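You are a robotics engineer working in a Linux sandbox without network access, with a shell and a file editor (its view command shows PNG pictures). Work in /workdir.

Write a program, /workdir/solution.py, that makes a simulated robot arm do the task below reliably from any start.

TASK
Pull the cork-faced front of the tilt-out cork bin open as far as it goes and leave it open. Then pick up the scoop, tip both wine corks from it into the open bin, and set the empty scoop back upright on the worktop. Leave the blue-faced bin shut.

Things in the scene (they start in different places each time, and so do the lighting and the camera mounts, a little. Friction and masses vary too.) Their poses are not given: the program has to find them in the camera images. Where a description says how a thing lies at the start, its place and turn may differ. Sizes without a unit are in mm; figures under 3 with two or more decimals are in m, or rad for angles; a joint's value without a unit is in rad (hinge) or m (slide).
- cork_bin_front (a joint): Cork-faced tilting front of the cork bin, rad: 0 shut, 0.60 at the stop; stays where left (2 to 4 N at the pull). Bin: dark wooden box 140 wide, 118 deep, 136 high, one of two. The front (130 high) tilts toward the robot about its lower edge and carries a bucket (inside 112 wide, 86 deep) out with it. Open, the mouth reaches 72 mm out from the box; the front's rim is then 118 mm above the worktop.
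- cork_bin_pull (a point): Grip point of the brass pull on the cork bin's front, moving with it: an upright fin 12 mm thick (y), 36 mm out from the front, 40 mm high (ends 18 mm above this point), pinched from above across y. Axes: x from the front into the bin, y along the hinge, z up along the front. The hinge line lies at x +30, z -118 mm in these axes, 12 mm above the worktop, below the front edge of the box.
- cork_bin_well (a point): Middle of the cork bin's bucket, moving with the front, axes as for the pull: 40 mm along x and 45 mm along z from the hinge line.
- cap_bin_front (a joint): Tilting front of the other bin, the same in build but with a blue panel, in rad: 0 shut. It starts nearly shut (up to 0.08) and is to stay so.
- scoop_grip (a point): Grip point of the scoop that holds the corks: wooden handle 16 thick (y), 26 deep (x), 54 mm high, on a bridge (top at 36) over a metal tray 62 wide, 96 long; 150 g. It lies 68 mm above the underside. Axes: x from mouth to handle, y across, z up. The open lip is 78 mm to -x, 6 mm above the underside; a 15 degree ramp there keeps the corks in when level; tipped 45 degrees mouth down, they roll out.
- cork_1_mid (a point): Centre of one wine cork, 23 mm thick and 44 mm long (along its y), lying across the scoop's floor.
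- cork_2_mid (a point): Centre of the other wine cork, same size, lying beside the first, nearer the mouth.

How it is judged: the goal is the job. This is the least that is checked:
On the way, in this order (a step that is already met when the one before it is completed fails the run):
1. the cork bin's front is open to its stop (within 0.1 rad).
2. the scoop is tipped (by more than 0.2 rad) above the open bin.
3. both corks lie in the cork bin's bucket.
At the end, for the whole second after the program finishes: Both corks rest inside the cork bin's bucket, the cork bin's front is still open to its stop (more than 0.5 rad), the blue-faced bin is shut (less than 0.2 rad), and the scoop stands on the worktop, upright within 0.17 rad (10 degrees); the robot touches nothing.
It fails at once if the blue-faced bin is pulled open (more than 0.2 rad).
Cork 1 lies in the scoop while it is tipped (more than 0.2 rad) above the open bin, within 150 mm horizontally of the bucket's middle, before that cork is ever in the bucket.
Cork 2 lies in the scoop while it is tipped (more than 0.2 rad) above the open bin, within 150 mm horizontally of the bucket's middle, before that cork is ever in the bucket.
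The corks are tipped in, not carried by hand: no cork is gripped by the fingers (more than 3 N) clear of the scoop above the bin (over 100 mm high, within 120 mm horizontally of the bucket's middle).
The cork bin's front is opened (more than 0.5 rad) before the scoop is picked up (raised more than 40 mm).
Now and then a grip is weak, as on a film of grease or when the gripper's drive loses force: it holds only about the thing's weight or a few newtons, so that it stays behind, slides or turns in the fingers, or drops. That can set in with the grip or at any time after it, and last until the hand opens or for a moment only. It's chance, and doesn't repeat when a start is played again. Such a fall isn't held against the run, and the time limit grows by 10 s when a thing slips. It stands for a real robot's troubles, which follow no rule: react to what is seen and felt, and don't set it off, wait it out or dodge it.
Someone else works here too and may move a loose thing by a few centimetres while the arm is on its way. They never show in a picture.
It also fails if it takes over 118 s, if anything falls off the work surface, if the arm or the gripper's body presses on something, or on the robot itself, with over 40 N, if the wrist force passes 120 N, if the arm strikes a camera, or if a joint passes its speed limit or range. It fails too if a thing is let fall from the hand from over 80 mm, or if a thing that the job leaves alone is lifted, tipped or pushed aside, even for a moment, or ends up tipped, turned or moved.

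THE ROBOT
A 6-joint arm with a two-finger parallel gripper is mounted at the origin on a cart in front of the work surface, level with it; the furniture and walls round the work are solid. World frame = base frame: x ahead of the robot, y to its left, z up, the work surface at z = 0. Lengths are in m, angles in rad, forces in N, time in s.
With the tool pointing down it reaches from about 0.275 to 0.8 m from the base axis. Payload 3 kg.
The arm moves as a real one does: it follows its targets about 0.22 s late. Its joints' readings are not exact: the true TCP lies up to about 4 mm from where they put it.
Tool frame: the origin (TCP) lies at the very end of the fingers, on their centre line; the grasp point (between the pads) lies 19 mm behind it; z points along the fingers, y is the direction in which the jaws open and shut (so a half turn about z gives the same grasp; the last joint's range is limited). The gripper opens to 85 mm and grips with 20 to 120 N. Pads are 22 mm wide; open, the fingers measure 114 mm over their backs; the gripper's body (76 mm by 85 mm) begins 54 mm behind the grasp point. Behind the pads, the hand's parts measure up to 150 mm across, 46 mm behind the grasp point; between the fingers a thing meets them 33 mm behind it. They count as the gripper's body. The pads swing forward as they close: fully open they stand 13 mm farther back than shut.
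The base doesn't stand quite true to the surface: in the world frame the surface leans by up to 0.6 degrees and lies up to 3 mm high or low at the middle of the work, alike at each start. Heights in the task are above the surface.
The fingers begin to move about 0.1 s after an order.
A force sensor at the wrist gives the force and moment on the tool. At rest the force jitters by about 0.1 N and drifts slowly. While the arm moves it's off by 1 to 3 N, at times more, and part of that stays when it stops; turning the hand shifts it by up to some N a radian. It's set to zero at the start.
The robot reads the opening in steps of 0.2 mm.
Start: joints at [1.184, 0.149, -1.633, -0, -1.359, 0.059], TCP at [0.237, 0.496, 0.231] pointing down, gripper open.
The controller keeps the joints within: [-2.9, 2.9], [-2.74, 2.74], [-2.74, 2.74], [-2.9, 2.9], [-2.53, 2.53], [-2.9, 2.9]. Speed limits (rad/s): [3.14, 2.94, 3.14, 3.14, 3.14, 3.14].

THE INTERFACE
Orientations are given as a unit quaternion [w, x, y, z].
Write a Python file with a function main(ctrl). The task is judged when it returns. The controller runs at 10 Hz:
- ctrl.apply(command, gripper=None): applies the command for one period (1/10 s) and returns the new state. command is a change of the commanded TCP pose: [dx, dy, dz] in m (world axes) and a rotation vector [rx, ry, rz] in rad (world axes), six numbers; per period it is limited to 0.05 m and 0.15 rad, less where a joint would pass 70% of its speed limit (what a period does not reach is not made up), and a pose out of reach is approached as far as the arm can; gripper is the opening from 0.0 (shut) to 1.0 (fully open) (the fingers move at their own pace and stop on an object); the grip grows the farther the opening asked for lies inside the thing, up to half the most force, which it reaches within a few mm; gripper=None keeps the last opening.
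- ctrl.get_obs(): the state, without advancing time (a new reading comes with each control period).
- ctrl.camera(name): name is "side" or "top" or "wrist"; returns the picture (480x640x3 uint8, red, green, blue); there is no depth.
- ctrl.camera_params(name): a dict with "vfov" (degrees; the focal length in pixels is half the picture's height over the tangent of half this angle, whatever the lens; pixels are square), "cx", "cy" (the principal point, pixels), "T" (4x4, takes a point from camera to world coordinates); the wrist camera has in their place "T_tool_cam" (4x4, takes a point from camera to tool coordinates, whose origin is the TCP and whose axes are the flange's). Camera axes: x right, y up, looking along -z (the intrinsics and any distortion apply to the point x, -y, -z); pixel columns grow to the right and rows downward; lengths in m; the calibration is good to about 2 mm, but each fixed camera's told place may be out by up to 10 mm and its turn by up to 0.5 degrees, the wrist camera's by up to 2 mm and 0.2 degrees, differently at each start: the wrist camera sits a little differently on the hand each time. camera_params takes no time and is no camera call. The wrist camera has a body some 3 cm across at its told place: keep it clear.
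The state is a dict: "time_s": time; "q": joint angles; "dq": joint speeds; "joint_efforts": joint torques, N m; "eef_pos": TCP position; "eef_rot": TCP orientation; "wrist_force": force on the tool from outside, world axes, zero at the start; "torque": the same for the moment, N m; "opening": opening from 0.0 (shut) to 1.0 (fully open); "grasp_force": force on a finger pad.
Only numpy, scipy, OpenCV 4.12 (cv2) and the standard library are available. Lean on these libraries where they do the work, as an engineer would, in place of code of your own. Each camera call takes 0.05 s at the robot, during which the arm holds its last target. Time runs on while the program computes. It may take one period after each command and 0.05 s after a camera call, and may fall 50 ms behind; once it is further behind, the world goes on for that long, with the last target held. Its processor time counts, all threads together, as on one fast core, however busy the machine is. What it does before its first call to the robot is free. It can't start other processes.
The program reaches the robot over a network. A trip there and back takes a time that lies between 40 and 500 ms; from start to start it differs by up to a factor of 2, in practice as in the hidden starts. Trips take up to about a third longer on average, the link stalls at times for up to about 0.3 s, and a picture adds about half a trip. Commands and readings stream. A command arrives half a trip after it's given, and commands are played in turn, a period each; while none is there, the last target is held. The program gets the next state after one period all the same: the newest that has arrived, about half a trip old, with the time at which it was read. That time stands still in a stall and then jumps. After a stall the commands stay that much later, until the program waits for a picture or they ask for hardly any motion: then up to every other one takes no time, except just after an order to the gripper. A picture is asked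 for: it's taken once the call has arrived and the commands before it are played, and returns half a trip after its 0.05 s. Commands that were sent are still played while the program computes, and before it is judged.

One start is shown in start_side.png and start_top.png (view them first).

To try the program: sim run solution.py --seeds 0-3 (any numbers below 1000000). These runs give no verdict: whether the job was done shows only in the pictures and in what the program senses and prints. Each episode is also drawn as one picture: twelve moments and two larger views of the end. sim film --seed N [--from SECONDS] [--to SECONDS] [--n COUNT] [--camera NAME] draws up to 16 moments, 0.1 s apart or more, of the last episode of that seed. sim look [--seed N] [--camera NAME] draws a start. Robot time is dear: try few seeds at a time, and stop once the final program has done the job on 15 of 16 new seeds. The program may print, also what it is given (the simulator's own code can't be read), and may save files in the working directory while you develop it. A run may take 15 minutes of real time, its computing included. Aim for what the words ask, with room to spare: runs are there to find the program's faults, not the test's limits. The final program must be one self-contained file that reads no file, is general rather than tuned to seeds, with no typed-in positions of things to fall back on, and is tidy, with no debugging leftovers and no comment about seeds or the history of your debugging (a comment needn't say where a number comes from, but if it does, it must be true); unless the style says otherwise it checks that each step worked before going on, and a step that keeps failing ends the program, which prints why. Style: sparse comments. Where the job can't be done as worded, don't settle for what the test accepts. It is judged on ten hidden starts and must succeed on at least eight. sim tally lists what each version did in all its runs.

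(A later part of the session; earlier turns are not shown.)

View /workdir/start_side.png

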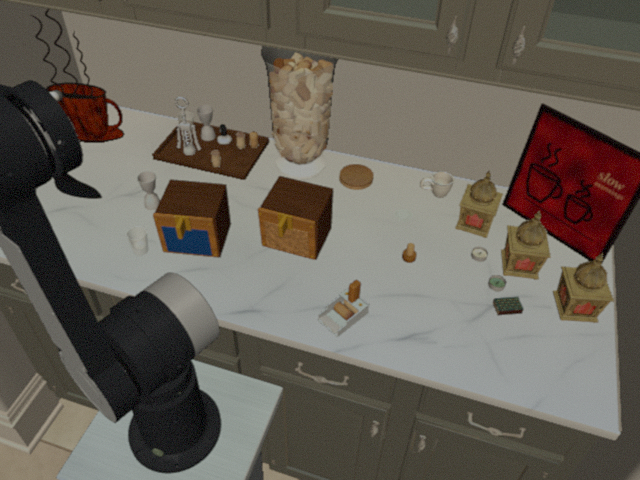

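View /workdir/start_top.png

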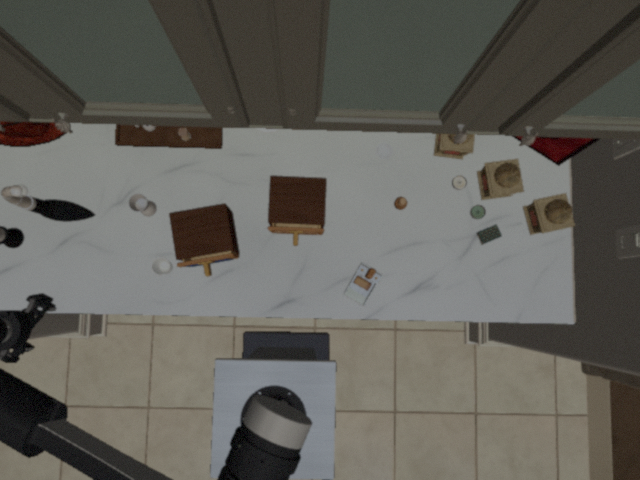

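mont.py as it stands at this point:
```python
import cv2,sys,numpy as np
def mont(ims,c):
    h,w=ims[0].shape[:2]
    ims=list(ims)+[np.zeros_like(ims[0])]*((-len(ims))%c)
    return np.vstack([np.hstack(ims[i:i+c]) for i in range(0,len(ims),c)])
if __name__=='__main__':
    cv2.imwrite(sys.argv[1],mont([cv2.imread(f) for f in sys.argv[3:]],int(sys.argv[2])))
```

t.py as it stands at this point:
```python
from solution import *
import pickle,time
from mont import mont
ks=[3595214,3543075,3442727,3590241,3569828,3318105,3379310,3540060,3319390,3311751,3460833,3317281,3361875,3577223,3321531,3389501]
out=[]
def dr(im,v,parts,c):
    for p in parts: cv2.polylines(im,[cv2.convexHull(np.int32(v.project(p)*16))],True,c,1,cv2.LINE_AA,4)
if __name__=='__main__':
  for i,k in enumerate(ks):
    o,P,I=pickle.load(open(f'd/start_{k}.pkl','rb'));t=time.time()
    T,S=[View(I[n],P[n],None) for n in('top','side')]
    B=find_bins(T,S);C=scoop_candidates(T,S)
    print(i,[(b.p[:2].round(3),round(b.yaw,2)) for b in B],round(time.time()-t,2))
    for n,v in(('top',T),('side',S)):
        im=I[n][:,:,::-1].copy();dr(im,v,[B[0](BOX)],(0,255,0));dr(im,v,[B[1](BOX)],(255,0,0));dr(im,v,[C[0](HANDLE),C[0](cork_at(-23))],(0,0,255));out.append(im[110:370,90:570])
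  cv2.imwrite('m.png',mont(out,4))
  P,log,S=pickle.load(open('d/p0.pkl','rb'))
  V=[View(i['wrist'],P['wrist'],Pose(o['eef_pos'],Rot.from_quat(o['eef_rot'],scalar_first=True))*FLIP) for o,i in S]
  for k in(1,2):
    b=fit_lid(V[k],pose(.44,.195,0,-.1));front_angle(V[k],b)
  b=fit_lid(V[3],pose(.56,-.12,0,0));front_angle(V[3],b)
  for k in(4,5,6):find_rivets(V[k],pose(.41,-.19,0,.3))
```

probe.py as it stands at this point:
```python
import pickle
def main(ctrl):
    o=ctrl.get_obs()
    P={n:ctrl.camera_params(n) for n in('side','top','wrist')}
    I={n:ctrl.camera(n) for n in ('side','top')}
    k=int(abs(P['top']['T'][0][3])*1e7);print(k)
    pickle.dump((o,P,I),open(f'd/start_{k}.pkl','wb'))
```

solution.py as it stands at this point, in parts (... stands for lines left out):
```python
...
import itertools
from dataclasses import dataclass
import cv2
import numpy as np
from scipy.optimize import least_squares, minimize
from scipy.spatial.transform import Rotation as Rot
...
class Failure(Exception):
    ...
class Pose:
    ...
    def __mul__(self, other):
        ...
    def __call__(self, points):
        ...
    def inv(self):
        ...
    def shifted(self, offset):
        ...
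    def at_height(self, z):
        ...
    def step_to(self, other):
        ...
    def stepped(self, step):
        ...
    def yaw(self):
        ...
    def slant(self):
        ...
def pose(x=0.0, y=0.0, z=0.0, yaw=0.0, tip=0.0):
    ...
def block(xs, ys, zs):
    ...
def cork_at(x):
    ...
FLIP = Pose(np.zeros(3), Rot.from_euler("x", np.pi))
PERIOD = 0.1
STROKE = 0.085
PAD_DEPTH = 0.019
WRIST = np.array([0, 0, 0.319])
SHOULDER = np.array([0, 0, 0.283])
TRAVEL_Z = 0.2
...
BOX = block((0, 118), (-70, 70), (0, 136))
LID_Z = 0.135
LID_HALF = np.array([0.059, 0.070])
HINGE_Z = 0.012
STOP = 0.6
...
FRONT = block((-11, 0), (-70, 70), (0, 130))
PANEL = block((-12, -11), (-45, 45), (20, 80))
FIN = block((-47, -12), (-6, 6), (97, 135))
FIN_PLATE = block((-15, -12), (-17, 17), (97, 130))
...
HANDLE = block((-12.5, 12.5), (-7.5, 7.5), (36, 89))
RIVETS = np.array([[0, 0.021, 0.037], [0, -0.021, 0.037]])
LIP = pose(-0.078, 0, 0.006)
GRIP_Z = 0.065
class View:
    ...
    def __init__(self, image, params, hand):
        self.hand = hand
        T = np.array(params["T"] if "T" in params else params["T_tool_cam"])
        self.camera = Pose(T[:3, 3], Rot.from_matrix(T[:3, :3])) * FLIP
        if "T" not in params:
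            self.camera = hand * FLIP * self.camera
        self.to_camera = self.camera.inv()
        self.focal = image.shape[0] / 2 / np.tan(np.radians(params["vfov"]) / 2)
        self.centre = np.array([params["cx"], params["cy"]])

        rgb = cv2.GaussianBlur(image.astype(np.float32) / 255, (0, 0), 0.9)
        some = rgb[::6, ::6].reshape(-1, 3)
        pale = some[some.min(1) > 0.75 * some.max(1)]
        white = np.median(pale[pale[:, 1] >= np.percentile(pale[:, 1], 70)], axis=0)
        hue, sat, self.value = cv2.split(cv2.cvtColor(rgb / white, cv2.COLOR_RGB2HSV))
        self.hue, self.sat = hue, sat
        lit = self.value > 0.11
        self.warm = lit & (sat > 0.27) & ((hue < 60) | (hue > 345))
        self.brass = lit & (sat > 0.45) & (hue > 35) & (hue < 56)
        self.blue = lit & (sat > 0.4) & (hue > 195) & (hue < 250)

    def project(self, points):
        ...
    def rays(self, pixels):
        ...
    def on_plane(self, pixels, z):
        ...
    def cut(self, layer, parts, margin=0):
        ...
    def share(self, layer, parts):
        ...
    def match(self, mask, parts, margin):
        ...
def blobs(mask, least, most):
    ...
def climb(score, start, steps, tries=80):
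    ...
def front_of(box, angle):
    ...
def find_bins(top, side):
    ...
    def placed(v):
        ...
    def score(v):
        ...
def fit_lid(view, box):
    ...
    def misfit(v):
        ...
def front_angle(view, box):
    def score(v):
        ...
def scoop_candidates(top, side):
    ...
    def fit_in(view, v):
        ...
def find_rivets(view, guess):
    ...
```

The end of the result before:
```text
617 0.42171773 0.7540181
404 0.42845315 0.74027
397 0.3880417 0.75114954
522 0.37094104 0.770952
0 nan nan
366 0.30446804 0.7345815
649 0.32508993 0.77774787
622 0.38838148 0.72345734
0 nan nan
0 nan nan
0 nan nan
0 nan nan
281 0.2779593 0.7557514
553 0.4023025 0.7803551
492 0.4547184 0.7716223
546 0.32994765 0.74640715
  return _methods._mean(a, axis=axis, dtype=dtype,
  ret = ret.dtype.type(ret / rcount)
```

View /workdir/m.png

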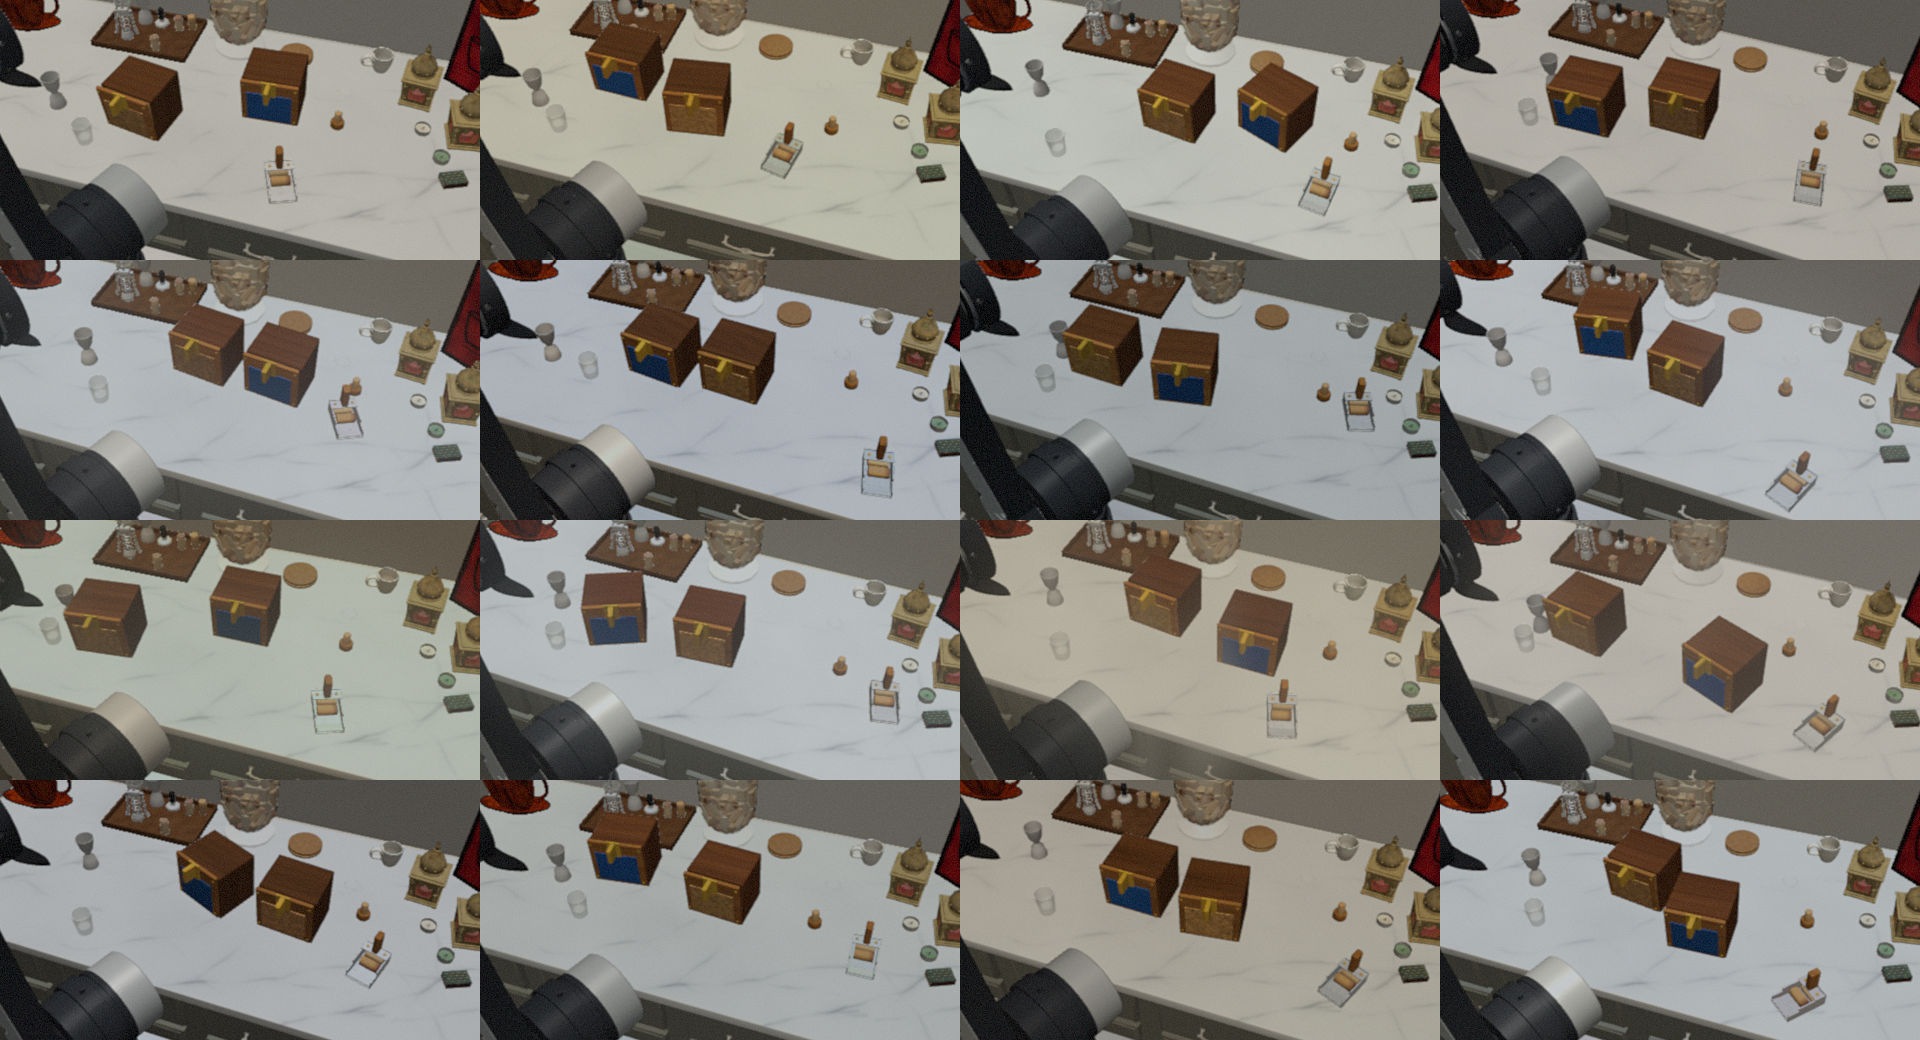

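```bash
cd /workdir; python3 - <<'E'
s=open('solution.py').read()
s=s.replace('''        some = rgb[::6, ::6].reshape(-1, 3)
''','''        rgb = np.maximum(rgb - np.float32(0.8 * np.percentile(rgb[::4, ::4].mean(2), 0.5)), 0)
        some = rgb[::6, ::6].reshape(-1, 3)
''').replace("(sat > 0.4) & (hue > 195)","(sat > 0.25) & (hue > 195)")
s+='''

class Robot:
    def __init__(self, ctrl):
        self.ctrl = ctrl
        self.state = ctrl.get_obs()
        self.target = self.hand

    @property
    def hand(self):
        return Pose(np.array(self.state["eef_pos"]), Rot.from_quat(np.roll(self.state["eef_rot"], -1))) * FLIP

    @property
    def force(self):
        return np.array(self.state["wrist_force"])

    @property
    def gap(self):
        return self.state["opening"] * STROKE

    def tick(self, goal=None, gap=None):
        goal = goal or self.target
        self.state = self.ctrl.apply(self.target.step_to(goal), None if gap is None else gap / STROKE)
        self.target = goal

    def move(self, *goals, speed=0.25, turn=0.7, gap=None, until=None):
        """Glide through the goals; False if `until` stopped the move."""
        path = [self.target, *goals]
        steps = [a.step_to(b) for a, b in zip(path, path[1:])]
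        ends = np.cumsum([0] + [max(np.linalg.norm(s[:3]) / speed, np.linalg.norm(s[3:]) / turn, 1e-6) for s in steps])
        pace = np.convolve(np.ones(int(np.ceil(ends[-1] / PERIOD))), np.ones(4))
        for along in np.interp(np.cumsum(pace) / pace.sum() * ends[-1], ends, range(len(ends))):
            i = min(int(along), len(steps) - 1)
            self.tick(path[i].stepped(steps[i] * (along - i)), gap)
            gap = None
            if until and until():
                return False
        return True

    def settle(self):
        """Wait for the arm to arrive; if it rests elsewhere, that becomes the target."""
        for _ in range(20):
            self.tick()
            off = self.hand.step_to(self.target)
            if np.linalg.norm(off[:3]) < 0.0015 and np.linalg.norm(off[3:]) < 0.01 and np.abs(self.state["dq"]).max() < 0.02:
                return
        print("DBG unsettled", off.round(4))
        self.target = self.hand

    def jaws(self, gap):
        self.tick(gap=gap)
        ordered, seen = self.state["time_s"], [(self.state["time_s"], self.gap)]
        for _ in range(30):
            self.tick()
            now = self.state["time_s"]
            seen.append((now, self.gap))
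            earlier = [g for t, g in seen if t < now - 0.15]
            begun = abs(self.gap - seen[0][1]) > 0.002 or now > ordered + 1.5
            if begun and earlier and abs(self.gap - earlier[-1]) < 0.0005:
                return

    def look(self, name="wrist"):
        if name == "wrist":
            self.settle()
        image = self.ctrl.camera(name)
        self.state = self.ctrl.get_obs()
        return View(image, self.ctrl.camera_params(name), self.hand)


def roomy_grip(grip, far_end):
    """The grip, leant away from the robot just enough to keep the wrist off the shoulder at the far end."""
    for lean in np.arange(0, 0.36, 0.05):
        leant = grip * pose(tip=-lean) * pose(z=-PAD_DEPTH)
        if np.linalg.norm((far_end * leant)(WRIST) - SHOULDER) > 0.275:
            break
    return leant


def survey_bin(robot, box):
    for _ in range(3):
        robot.move(box * pose(-0.05, 0, 0.215, tip=0.3), gap=0.04)
        view = robot.look()
        fitted = fit_lid(view, box)
        angle = fitted and front_angle(view, fitted)
        if angle is not None:
            return fitted, angle
    raise Failure("cannot make out the cork bin")


def pull_front(robot, box, angle):
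    grip = roomy_grip(pose(-0.034, 0, 0.12), front_of(box, STOP))
    start = front_of(box, angle) * grip
    robot.move(start * pose(z=0.045), gap=0.04)
    front_angle(robot.look(), box)
    free = robot.force
    robot.move(start, speed=0.06)
    robot.settle()
    robot.jaws(0.010)
    give = np.zeros(3)
    for k in range(70):
        front = front_of(box, angle)
        load = robot.force - free
        along = front.R.apply([-0.96, 0, -0.27])
        drag = -load @ along
        give += np.clip(0.00001 * (load + drag * along), -0.0004, 0.0004)
        print("DBG", round(robot.state["time_s"], 1), round(angle, 3), front.R.inv().apply(load).round(1), drag.round(1), (give * 1000).round(1), round(robot.gap, 4), round(robot.state["grasp_force"], 1))
        if drag > 12 or angle > STOP + 0.04:
            break
        if k > 5:
            angle += np.clip(0.2 * (STOP - 0.02 - angle), 0.004, 0.025)
        robot.tick((front_of(box, angle) * grip).shifted(give))
    robot.jaws(0.04)
    robot.move(robot.target * pose(z=0.06), speed=0.1)
    front_angle(robot.look(), box)
    robot.move(box * pose(-0.075, 0, TRAVEL_Z, tip=0.4), gap=STROKE)
    return front_angle(robot.look(), box)


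def main(ctrl):
    robot = Robot(ctrl)
    top, side = robot.look("top"), robot.look("side")
    box, blue = find_bins(top, side)
    scoop = scoop_candidates(top, side)[0]
    box, angle = survey_bin(robot, box)
    pull_front(robot, box, angle)
    robot.move(scoop * pose(-0.02, 0, 0.19, tip=0.2), gap=0.05)
    scoop = find_rivets(robot.look(), scoop)
    robot.move(scoop * pose(z=0.105))
    scoop = find_rivets(robot.look(), scoop)

    def pour(tip):
        return box * pose(-0.016, 0, 0.158 - 0.016 * tip, tip=tip) * LIP.inv()

    def both():
        robot.look(), robot.look("side"), robot.look("top")

    grip = roomy_grip(pose(z=GRIP_Z), pour(0.85))
    robot.move(scoop * grip, speed=0.08)
    robot.settle()
    robot.jaws(0)
    both()
    robot.move(scoop.at_height(0.02) * grip)
    both()
    robot.move(scoop.at_height(0.17) * pose(tip=-0.1) * grip, pour(-0.1).at_height(0.17) * grip, pour(0) * grip)
    both()
    robot.move(*[pour(t) * grip for t in np.linspace(0, 0.85, 10)], turn=0.35)
    both()
    robot.move(*[pour(t) * grip for t in np.linspace(0.85, 0.3, 5)], pour(0).at_height(0.17) * grip, scoop.at_height(0.17) * grip, scoop.at_height(0.01) * grip)
    both()
    free = robot.force
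    robot.move(scoop.at_height(-0.002) * grip, speed=0.008, until=lambda: robot.force[2] - free[2] > 5)
    robot.settle()
    robot.jaws(0.05)
    robot.move(scoop * pose(z=0.105))
    find_rivets(robot.look(), scoop)
    robot.move(scoop * pose(z=TRAVEL_Z), box * pose(-0.075, 0, TRAVEL_Z, tip=0.4), gap=STROKE)
    both()
'''
open('solution.py','w').write(s)
E
cat > rec.txt <<'E'


_main = main
def main(ctrl):
    import pickle, traceback
    class Rec:
        log = []; shots = []; cmd = []
        def apply(s, c, g=None):
            o = ctrl.apply(c, g); s.log.append(o); s.cmd.append((c, g)); return o
        def get_obs(s): return ctrl.get_obs()
        def camera_params(s, n): return ctrl.camera_params(n)
        def camera(s, n):
            i = ctrl.camera(n); s.shots.append((n, ctrl.get_obs(), i)); return i
    r = Rec()
    P = {n: ctrl.camera_params(n) for n in ('side', 'top', 'wrist')}
    k = int(abs(P['top']['T'][0][3]) * 1e7); print('REC', k)
    try: _main(r)
    except Exception: print(traceback.format_exc())
    finally: pickle.dump((P, r.log, r.shots, r.cmd), open(f'd/run_{k}.pkl', 'wb'))
E
cat > run.sh <<'E'
cat solution.py $2 rec.txt > dev.py; sim run dev.py --seeds $1 | sed 's/np.float64//g;s/array//g;s/(forces smoothed.*limit)//' | tee -a all.log
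E
cat > show.py <<'E'
import pickle,sys
from mont import *
P,log,S,cmd=pickle.load(open(f'd/run_{sys.argv[1]}.pkl','rb'))
out=[]
for j,(n,o,i) in enumerate(S):
    if n in sys.argv[2].split(',') or str(j) in sys.argv[2].split(','):
        i=cv2.convertScaleAbs(i[:,:,::-1],alpha=1.35);cv2.putText(i,f"{j} t={o['time_s']:.1f}",(5,20),0,.7,(0,0,255),2);out.append(i)
cv2.imwrite('m.png',mont(out,3 if len(out)<13 else 4))
E
python3 t.py | sed 's/np.float64//g;s/array//g'; sh run.sh 0; python3 show.py 3595214 wrist
```

View /workdir/m.png

```text
DBG bins [(0.94), (0.92), (0.4)] [0.   0.68]
DBG cands [((1.18), ([ 0.407, -0.186]), (0.56)), ((0.76), ([ 0.582, -0.272]), (2.44))]
0 [(([0.439, 0.187]), (-0.17)), (([ 0.568, -0.123]), (0.04))] 0.11
DBG bins [(0.85), (0.89)] [0.   0.74]
DBG cands [((1.24), ([ 0.465, -0.226]), (-0.23)), ((0.86), ([ 0.544, -0.296]), (2.29))]
1 [(([ 0.458, -0.007]), (0.14)), (([0.524, 0.218]), (-0.06))] 0.08
DBG bins [(0.94), (0.91), (0.33)] [0.   0.81]
DBG cands [((1.28), ([ 0.46 , -0.353]), (-0.15)), ((0.88), ([ 0.585, -0.375]), (2.34))]
2 [(([0.504, 0.036]), (-0.14)), (([ 0.558, -0.184]), (-0.4))] 0.09
DBG bins [(0.91), (0.94)] [0.   0.94]
DBG cands [((1.17), ([ 0.475, -0.379]), (0.42)), ((0.88), ([ 0.602, -0.36 ]), (2.35))]
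3 [(([ 0.497, -0.046]), (0.02)), (([0.416, 0.174]), (0.04))] 0.08
DBG bins [(0.93), (0.92), (0.61), (0.61), (0.58)] [0.   0.87]
DBG cands [((1.17), ([ 0.532, -0.31 ]), (0.57)), ((0.86), ([ 0.598, -0.308]), (2.4))]
4 [(([0.539, 0.055]), (-0.16)), (([ 0.527, -0.135]), (-0.18))] 0.14
DBG bins [(0.79), (0.77), (0.82), (0.91), (0.71)] [0.82 0.  ]
DBG cands [((1.32), ([ 0.398, -0.422]), (0.38)), ((0.86), ([ 0.601, -0.308]), (2.47))]
5 [(([0.774, 0.673]), (-0.69)), (([0.487, 0.132]), (-0.15))] 0.13
DBG bins [(0.83), (0.85)] [0.87 0.  ]
DBG cands [((1.13), ([ 0.579, -0.406]), (0.65)), ((0.79), ([ 0.562, -0.314]), (2.35))]
6 [(([0.449, 0.218]), (-0.04)), (([ 0.452, -0.013]), (0.2))] 0.08
DBG bins [(0.89), (0.95), (0.4)] [0.   0.89]
DBG cands [((1.18), ([ 0.356, -0.383]), (-0.26)), ((0.79), ([ 0.586, -0.279]), (2.38)), ((0.55), ([ 0.757, -0.179]), (1.3))]
7 [(([ 0.488, -0.054]), (-0.11)), (([0.559, 0.166]), (0.22))] 0.11
DBG bins [(0.78), (0.78), (0.81), (0.83), (0.9)] [0. 0.]
DBG cands [((1.19), ([ 0.414, -0.29 ]), (0.54)), ((0.83), ([ 0.585, -0.286]), (2.4))]
seed 0: stopped at 15.04 s: the force at the wrist passed 120 N (15.04 s, 0.09 s of it while the program computed)
  peaks : {'wrist_N': 120.76, 'joint_speed': 0.17}
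  printed:
    REC 3595214
    DBG bins [(0.94), (0.92), (0.4)] [0.   0.68]
    DBG cands [((1.18), ([ 0.407, -0.186]), (0.56)), ((0.86), ([ 0.582, -0.272]), (2.44))]
    DBG lid [ 0.4893  0.1768  0.1352 -0.1592] 0.8885245901639345
    DBG front 0.81 [ 0.0643 -0.0003]
    DBG front 0.68 [ 0.0861 -0.0006]
    DBG 10.7 0.064 [-4.5  3.4 12.1] -1.0 [-0.   0.   0.1] 0.0113 58.9
    DBG 10.7 0.064 [-4.6  3.3 12. ] -1.2 [-0.1  0.1  0.2] 0.0113 58.9
    DBG 10.8 0.064 [-4.5  3.4 12. ] -1.0 [-0.1  0.1  0.4] 0.0113 58.9
    DBG 10.9 0.064 [-4.5  3.3 12.1] -1.0 [-0.1  0.2  0.5] 0.0113 58.9
    DBG 11.1 0.064 [-4.5  3.4 12.1] -1.1 [-0.2  0.2  0.6] 0.0113 58.9
    DBG 11.1 0.064 [-4.4  3.2 12. ] -1.0 [-0.2  0.2  0.7] 0.0113 58.9
    DBG 11.2 0.064 [-4.5  3.3 12. ] -1.1 [-0.3  0.3  0.8] 0.0113 58.9
    DBG 11.3 0.089 [-4.2  3.4 12.2] -0.8 [-0.3  0.3  1. ] 0.0113 58.9
    DBG 11.5 0.114 [-3.8  3.4 12.3] -0.3 [-0.3  0.4  1.1] 0.0113 58.9
    DBG 11.5 0.139 [-3.6  3.4 12.4] -0.1 [-0.4  0.4  1.2] 0.0113 58.9
    DBG 11.6 0.164 [-3.4  3.3 12.6] 0.1 [-0.4  0.4  1.3] 0.0113 58.9
    DBG 11.8 0.189 [-2.9  3.3 12.5] 0.6 [-0.5  0.5  1.4] 0.0113 58.9
    DBG 11.8 0.214 [-2.8  3.3 12.5] 0.7 [-0.5  0.5  1.6] 0.0113 59.0
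    DBG 11.9 0.239 [-5.3 10.6 37.5] 5.0 [-0.7  0.7  1.9] 0.0113 62.8
    DBG 12.1 0.264 [-7.7 14.2 39.6] 3.3 [-0.9  0.8  2.2] 0.0113 63.3
    DBG 12.2 0.289 [-6.1 14.  37.4] 4.2 [-1.1  1.   2.5] 0.0113 63.1
    DBG 12.2 0.314 [-6.1 14.4 35.6] 3.7 [-1.2  1.2  2.8] 0.0113 62.5
    DBG 12.3 0.339 [-5.4 14.3 33.8] 3.9 [-1.4  1.4  3.1] 0.0113 62.1
    DBG 12.5 0.364 [-5.6 14.4 31.3] 3.1 [-1.6  1.5  3.4] 0.0113 61.6
    DBG 12.5 0.389 [-4.7 15.2 29.2] 3.4 [-1.7  1.7  3.6] 0.0113 61.3
    DBG 12.7 0.414 [-3.3 14.1 22.2] 2.8 [-1.8  1.9  3.8] 0.0113 60.4
    DBG 12.8 0.439 [-2.4 14.9 15. ] 1.8 [-1.9  2.   3.9] 0.0113 59.5
    DBG 12.8 0.464 [-1.7 15.3 11.3] 1.4 [-2.   2.2  4. ] 0.0113 59.1
    DBG 12.9 0.487 [ 0.7 15.9 -1.2] 0.3 [-1.9  2.3  4. ] 0.0113 58.3
    DBG 13.0 0.506 [  3.1  16.9 -11.8] -0.2 [-1.8  2.5  3.9] 0.0113 58.3
    DBG 13.2 0.521 [  5.2  18.2 -24.1] -1.5 [-1.6  2.6  3.7] 0.0113 58.3
    DBG 13.2 0.533 [  6.8  19.8 -34.4] -2.8 [-1.3  2.8  3.5] 0.0113 58.3
    DBG 13.3 0.542 [  9.6  20.5 -43.8] -2.6 [-1.   3.   3.2] 0.0113 58.3
    DBG 13.4 0.55 [ 11.8  22.5 -52.8] -2.9 [-0.6  3.1  2.8] 0.0113 58.3
    DBG 13.6 0.556 [ 16.5  24.4 -67.4] -2.4 [-0.2  3.3  2.4] 0.0113 58.3
    DBG 13.6 0.561 [ 18.7  25.  -74. ] -2.0 [0.2 3.4 2. ] 0.0113 58.2
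    DBG 13.7 0.565 [ 20.5  25.8 -77.1] -1.1 [0.6 3.6 1.6] 0.0113 58.1
    DBG 13.8 0.569 [ 22.  24. -76.] 0.6 [1.  3.7 1.2] 0.0113 58.2
    DBG 14.0 0.573 [ 20.5  21.4 -66.5] 1.7 [1.4 3.9 0.8] 0.0113 59.4
    DBG 14.1 0.577 [ 19.   19.4 -60.7] 1.8 [1.8 4.  0.4] 0.0113 60.3
    DBG 14.1 0.581 [ 17.6  17.5 -56.9] 1.6 [2.2 4.1 0. ] 0.0113 60.7
    DBG 14.3 0.585 [ 12.4  12.8 -45.9] -0.5 [ 2.6  4.1 -0.3] 0.0113 62.1
    DBG 14.3 0.589 [  9.9  10.9 -40.4] -1.4 [ 2.9  4.2 -0.6] 0.0113 62.8
    DBG 14.4 0.593 [  5.1   6.6 -30.2] -3.3 [ 3.2  4.2 -0.8] 0.0113 64.3
    DBG 14.6 0.597 [-1.5  0.1 -4. ] -2.6 [ 3.2  4.2 -0.8] 0.0113 68.1
    DBG 14.6 0.601 [ -5.2 -11.2  16. ] -0.7 [ 3.   4.1 -0.7] 0.0113 70.8
    DBG 14.8 0.605 [-12.6 -23.6  54.7] 2.7 [ 2.6  4.  -0.3] 0.0113 76.2
seed 0 drawn, picture: /workdir/pics/film_18_0.png
1 run
Traceback (most recent call last):
  File "/workdir/t.py", line 13, in <module>
    print(i,[(b.p[:2].round(3),round(b.yaw,2)) for b in B],round(time.time()-t,2))
                                                        ^
TypeError: 'NoneType' object is not iterable
```

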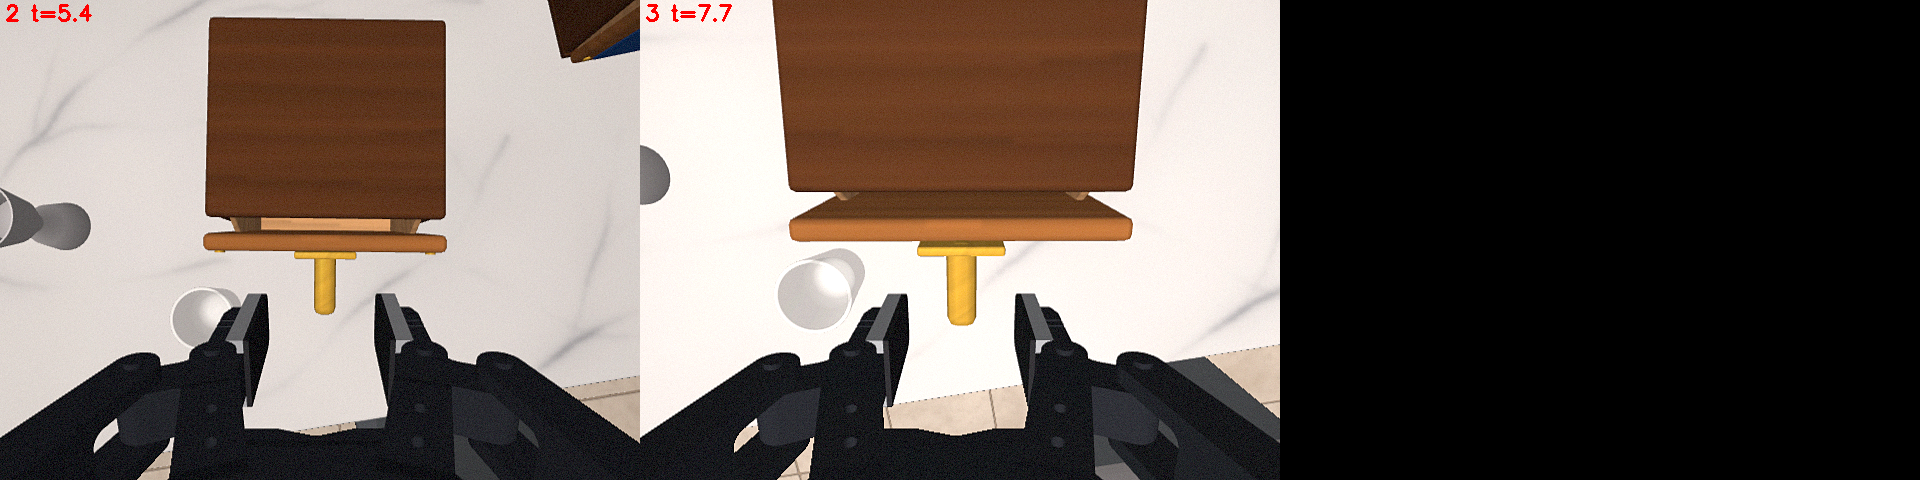

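```bash
cd /workdir; python3 - <<'E'
s=open('solution.py').read()
a=s.index("    robot.jaws(0.010)");b=s.index("    for k in range(70)")
s=s[:a]+'''    robot.jaws(0.014)
    for gap in np.arange(0.0135, 0.008, -0.0003):
        for _ in range(9):
            robot.tick(gap=gap)
        print("DBG", round(gap, 4), round(robot.gap, 4), round(robot.state["grasp_force"], 1), (robot.force - free).round(1))
        if robot.state["grasp_force"] > 10:
            break
    give = np.zeros(3)
'''+s[b:]
s=s.replace("0.00001 * (load","0 * (load").replace("if k > 5:","if k > -1:")
open('solution.py','w').write(s)
E
sh run.sh 0; python3 show.py 3595214 wrist; python3 -c "
from t import *
out=[]
for k in [ks[i] for i in (0,4,5,8,9,10)]:
    o,P,I=pickle.load(open(f'd/start_{k}.pkl','rb'))
    v=View(I['top'],P['top'],None);out.append(np.uint8(np.dstack([v.sat,v.sat,np.maximum(v.sat,v.warm)])*255))
    print([np.percentile(I[n].reshape(-1,3),1,axis=0) for n in ('top','side')])
cv2.imwrite('m2.png',mont(out,3))"
```

View /workdir/m.png

View /workdir/m2.png

```text
seed 0: ran (78.72 s, 0.09 s of it while the program computed)
  peaks : {'wrist_N': 41.36, 'joint_speed': 0.52}
  printed:
    REC 3595214
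    DBG bins [(0.94), (0.92), (0.4)] [0.   0.68]
    DBG cands [((1.18), ([ 0.407, -0.186]), (0.56)), ((0.86), ([ 0.582, -0.272]), (2.44))]
    DBG lid [ 0.4893  0.1768  0.1352 -0.1592] 0.8885245901639345
    DBG front 0.81 [ 0.0643 -0.0003]
    DBG front 0.68 [ 0.0861 -0.0006]
    DBG 0.0135 0.0134 0.0 [-0.1 -0.2 -0. ]
    DBG 0.0132 0.0132 0.0 [-0.2 -0.2 -0.1]
    DBG 0.0129 0.0129 1.1 [-0.  2. -0.]
    DBG 0.0126 0.0127 1.6 [-2.2  3.4  1.8]
    DBG 0.0123 0.0125 3.2 [-1.8  6.5  2.2]
    DBG 0.012 0.012 3.2 [-3.   6.7  4.4]
    DBG 0.0117 0.0118 9.0 [-3.4  7.1  6.2]
    DBG 0.0114 0.0118 17.9 [-4.3  6.7  8.2]
    DBG 17.9 0.064 [-4.7  6.   8.5] -2.3 [0. 0. 0.] 0.0118 17.9
    DBG 17.9 0.089 [-4.5  5.9  8.8] -1.9 [0. 0. 0.] 0.0118 17.9
    DBG 18.1 0.114 [-4.2  5.9  8.9] -1.6 [0. 0. 0.] 0.0118 17.9
    DBG 18.1 0.139 [-4.   5.9  9.1] -1.4 [0. 0. 0.] 0.0118 17.9
    DBG 18.2 0.164 [-3.8  5.9  9. ] -1.2 [0. 0. 0.] 0.0118 17.9
    DBG 18.4 0.189 [-3.6  5.9  9.1] -1.0 [0. 0. 0.] 0.0118 17.9
    DBG 18.4 0.214 [-3.4  5.9  9.3] -0.8 [0. 0. 0.] 0.0118 17.9
    DBG 18.5 0.239 [-6.5 12.3 42.1] 5.1 [0. 0. 0.] 0.0118 23.7
    DBG 18.6 0.264 [-2.  12.3 38.9] 8.6 [0. 0. 0.] 0.0118 25.2
    DBG 18.8 0.289 [-0.9 13.2 37.4] 9.2 [0. 0. 0.] 0.0118 25.3
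    DBG 18.9 0.314 [-1.2 13.8 36.7] 8.8 [0. 0. 0.] 0.0118 25.0
    DBG 18.9 0.339 [-0.3 13.4 36.4] 9.5 [0. 0. 0.] 0.0118 24.9
    DBG 19.0 0.364 [-0.3 12.4 37.3] 9.8 [0. 0. 0.] 0.0118 24.8
    DBG 19.2 0.389 [-0.5 11.5 38. ] 9.8 [0. 0. 0.] 0.0118 24.8
    DBG 19.2 0.414 [-0.3 11.3 38. ] 9.9 [0. 0. 0.] 0.0118 24.7
    DBG 19.4 0.439 [ 0.2 10.2 36.9] 10.2 [0. 0. 0.] 0.0118 24.7
    DBG 19.5 0.464 [ 0.6 10.2 38. ] 10.8 [0. 0. 0.] 0.0118 24.7
    DBG 19.6 0.487 [ 1.3  9.5 37.4] 11.3 [0. 0. 0.] 0.0118 24.6
    DBG 19.6 0.506 [ 1.7  9.5 37.9] 11.8 [0. 0. 0.] 0.0118 24.6
    DBG 19.7 0.521 [ 1.5  8.6 37.9] 11.7 [0. 0. 0.] 0.0118 24.5
    DBG 19.9 0.533 [ 1.1  8.  36. ] 10.7 [0. 0. 0.] 0.0118 24.3
    DBG 20.0 0.542 [ 1.6  8.2 35.4] 11.1 [0. 0. 0.] 0.0118 23.9
    DBG 20.0 0.55 [ 0.9  8.8 34. ] 10.0 [0. 0. 0.] 0.0118 23.7
    DBG 20.1 0.556 [ 1.1  8.6 30.8] 9.4 [0. 0. 0.] 0.0118 22.7
    DBG 20.2 0.561 [ 0.2  9.5 27.8] 7.7 [0. 0. 0.] 0.0118 21.9
    DBG 20.3 0.565 [ 1.1 10.  22.9] 7.3 [0. 0. 0.] 0.0118 20.7
    DBG 20.4 0.569 [ 1.6 11.2 20. ] 7.0 [0. 0. 0.] 0.0118 20.0
    DBG 20.5 0.573 [ 1.9 11.  17.4] 6.5 [0. 0. 0.] 0.0118 19.5
    DBG 20.6 0.577 [ 2.4 11.2 14.4] 6.2 [0. 0. 0.] 0.0118 19.0
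    DBG 20.8 0.581 [ 2.5 11.7 13.1] 5.9 [0. 0. 0.] 0.0118 18.8
    DBG 20.8 0.585 [ 3.2 11.7 12.6] 6.5 [0. 0. 0.] 0.0118 18.6
    DBG 20.9 0.589 [ 3.3 11.8 10.5] 6.0 [0. 0. 0.] 0.0118 18.5
    DBG 21.0 0.593 [ 3.9 12.4  9.2] 6.2 [0. 0. 0.] 0.0118 18.3
    DBG 21.2 0.597 [ 4.8 12.9  5.6] 6.1 [0. 0. 0.] 0.0118 17.9
    DBG 21.2 0.601 [ 5.5 13.5  2.8] 6.1 [0. 0. 0.] 0.0118 17.7
    DBG 21.4 0.605 [ 5.8 14.2 -0.5] 5.5 [0. 0. 0.] 0.0118 17.5
    DBG 21.4 0.609 [ 6.4 15.1 -3.7] 5.1 [0. 0. 0.] 0.0118 17.4
    DBG 21.5 0.613 [ 6.4 15.5 -6.5] 4.4 [0. 0. 0.] 0.0118 17.2
    DBG 21.6 0.617 [  7.6  17.3 -14.2] 3.5 [0. 0. 0.] 0.0118 16.9
    DBG 21.8 0.621 [  8.3  18.5 -19.6] 2.7 [0. 0. 0.] 0.0118 16.6
    DBG 21.9 0.625 [ 12.8  18.5 -24.1] 5.7 [0. 0. 0.] 0.0118 16.4
    DBG 22.0 0.629 [ 15.1  13.8 -19.9] 9.1 [0. 0. 0.] 0.0118 16.8
    DBG 22.0 0.633 [ 16.5  10.6 -16.2] 11.4 [0. 0. 0.] 0.0118 17.2
    DBG 22.1 0.637 [ 18.6   6.8 -12.5] 14.5 [0. 0. 0.] 0.0118 17.7
    DBG front 0.76 [5.824e-01 3.000e-04]
    DBG front 0.48 [0.6298 0.    ]
    DBG rivets 0.92 0.0421 [ 0.4027 -0.1865  0.    ] 0.391
    DBG rivets 0.9 0.0421 [ 0.4026 -0.1865  0.    ] 0.395
    DBG unsettled [-0.0004  0.     -0.0027  0.      0.0013 -0.    ]
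    DBG unsettled [ 0.0002 -0.0003  0.0022 -0.0008 -0.0002  0.    ]
    DBG rivets 0.88 0.0423 [ 0.403  -0.1872  0.    ] 0.398
seed 0 drawn, picture: /workdir/pics/film_19_0.png
1 run
[array([20., 16., 16.]), array([12.,  0.,  2.])]
[array([19., 16., 15.]), array([27., 11., 12.])]
[array([18., 13., 13.]), array([11.,  0.,  0.])]
[array([18., 13., 12.]), array([21.,  8.,  8.])]
[array([17., 13., 12.]), array([28., 12., 14.])]
[array([26., 23., 23.]), array([31., 13., 12.])]
```

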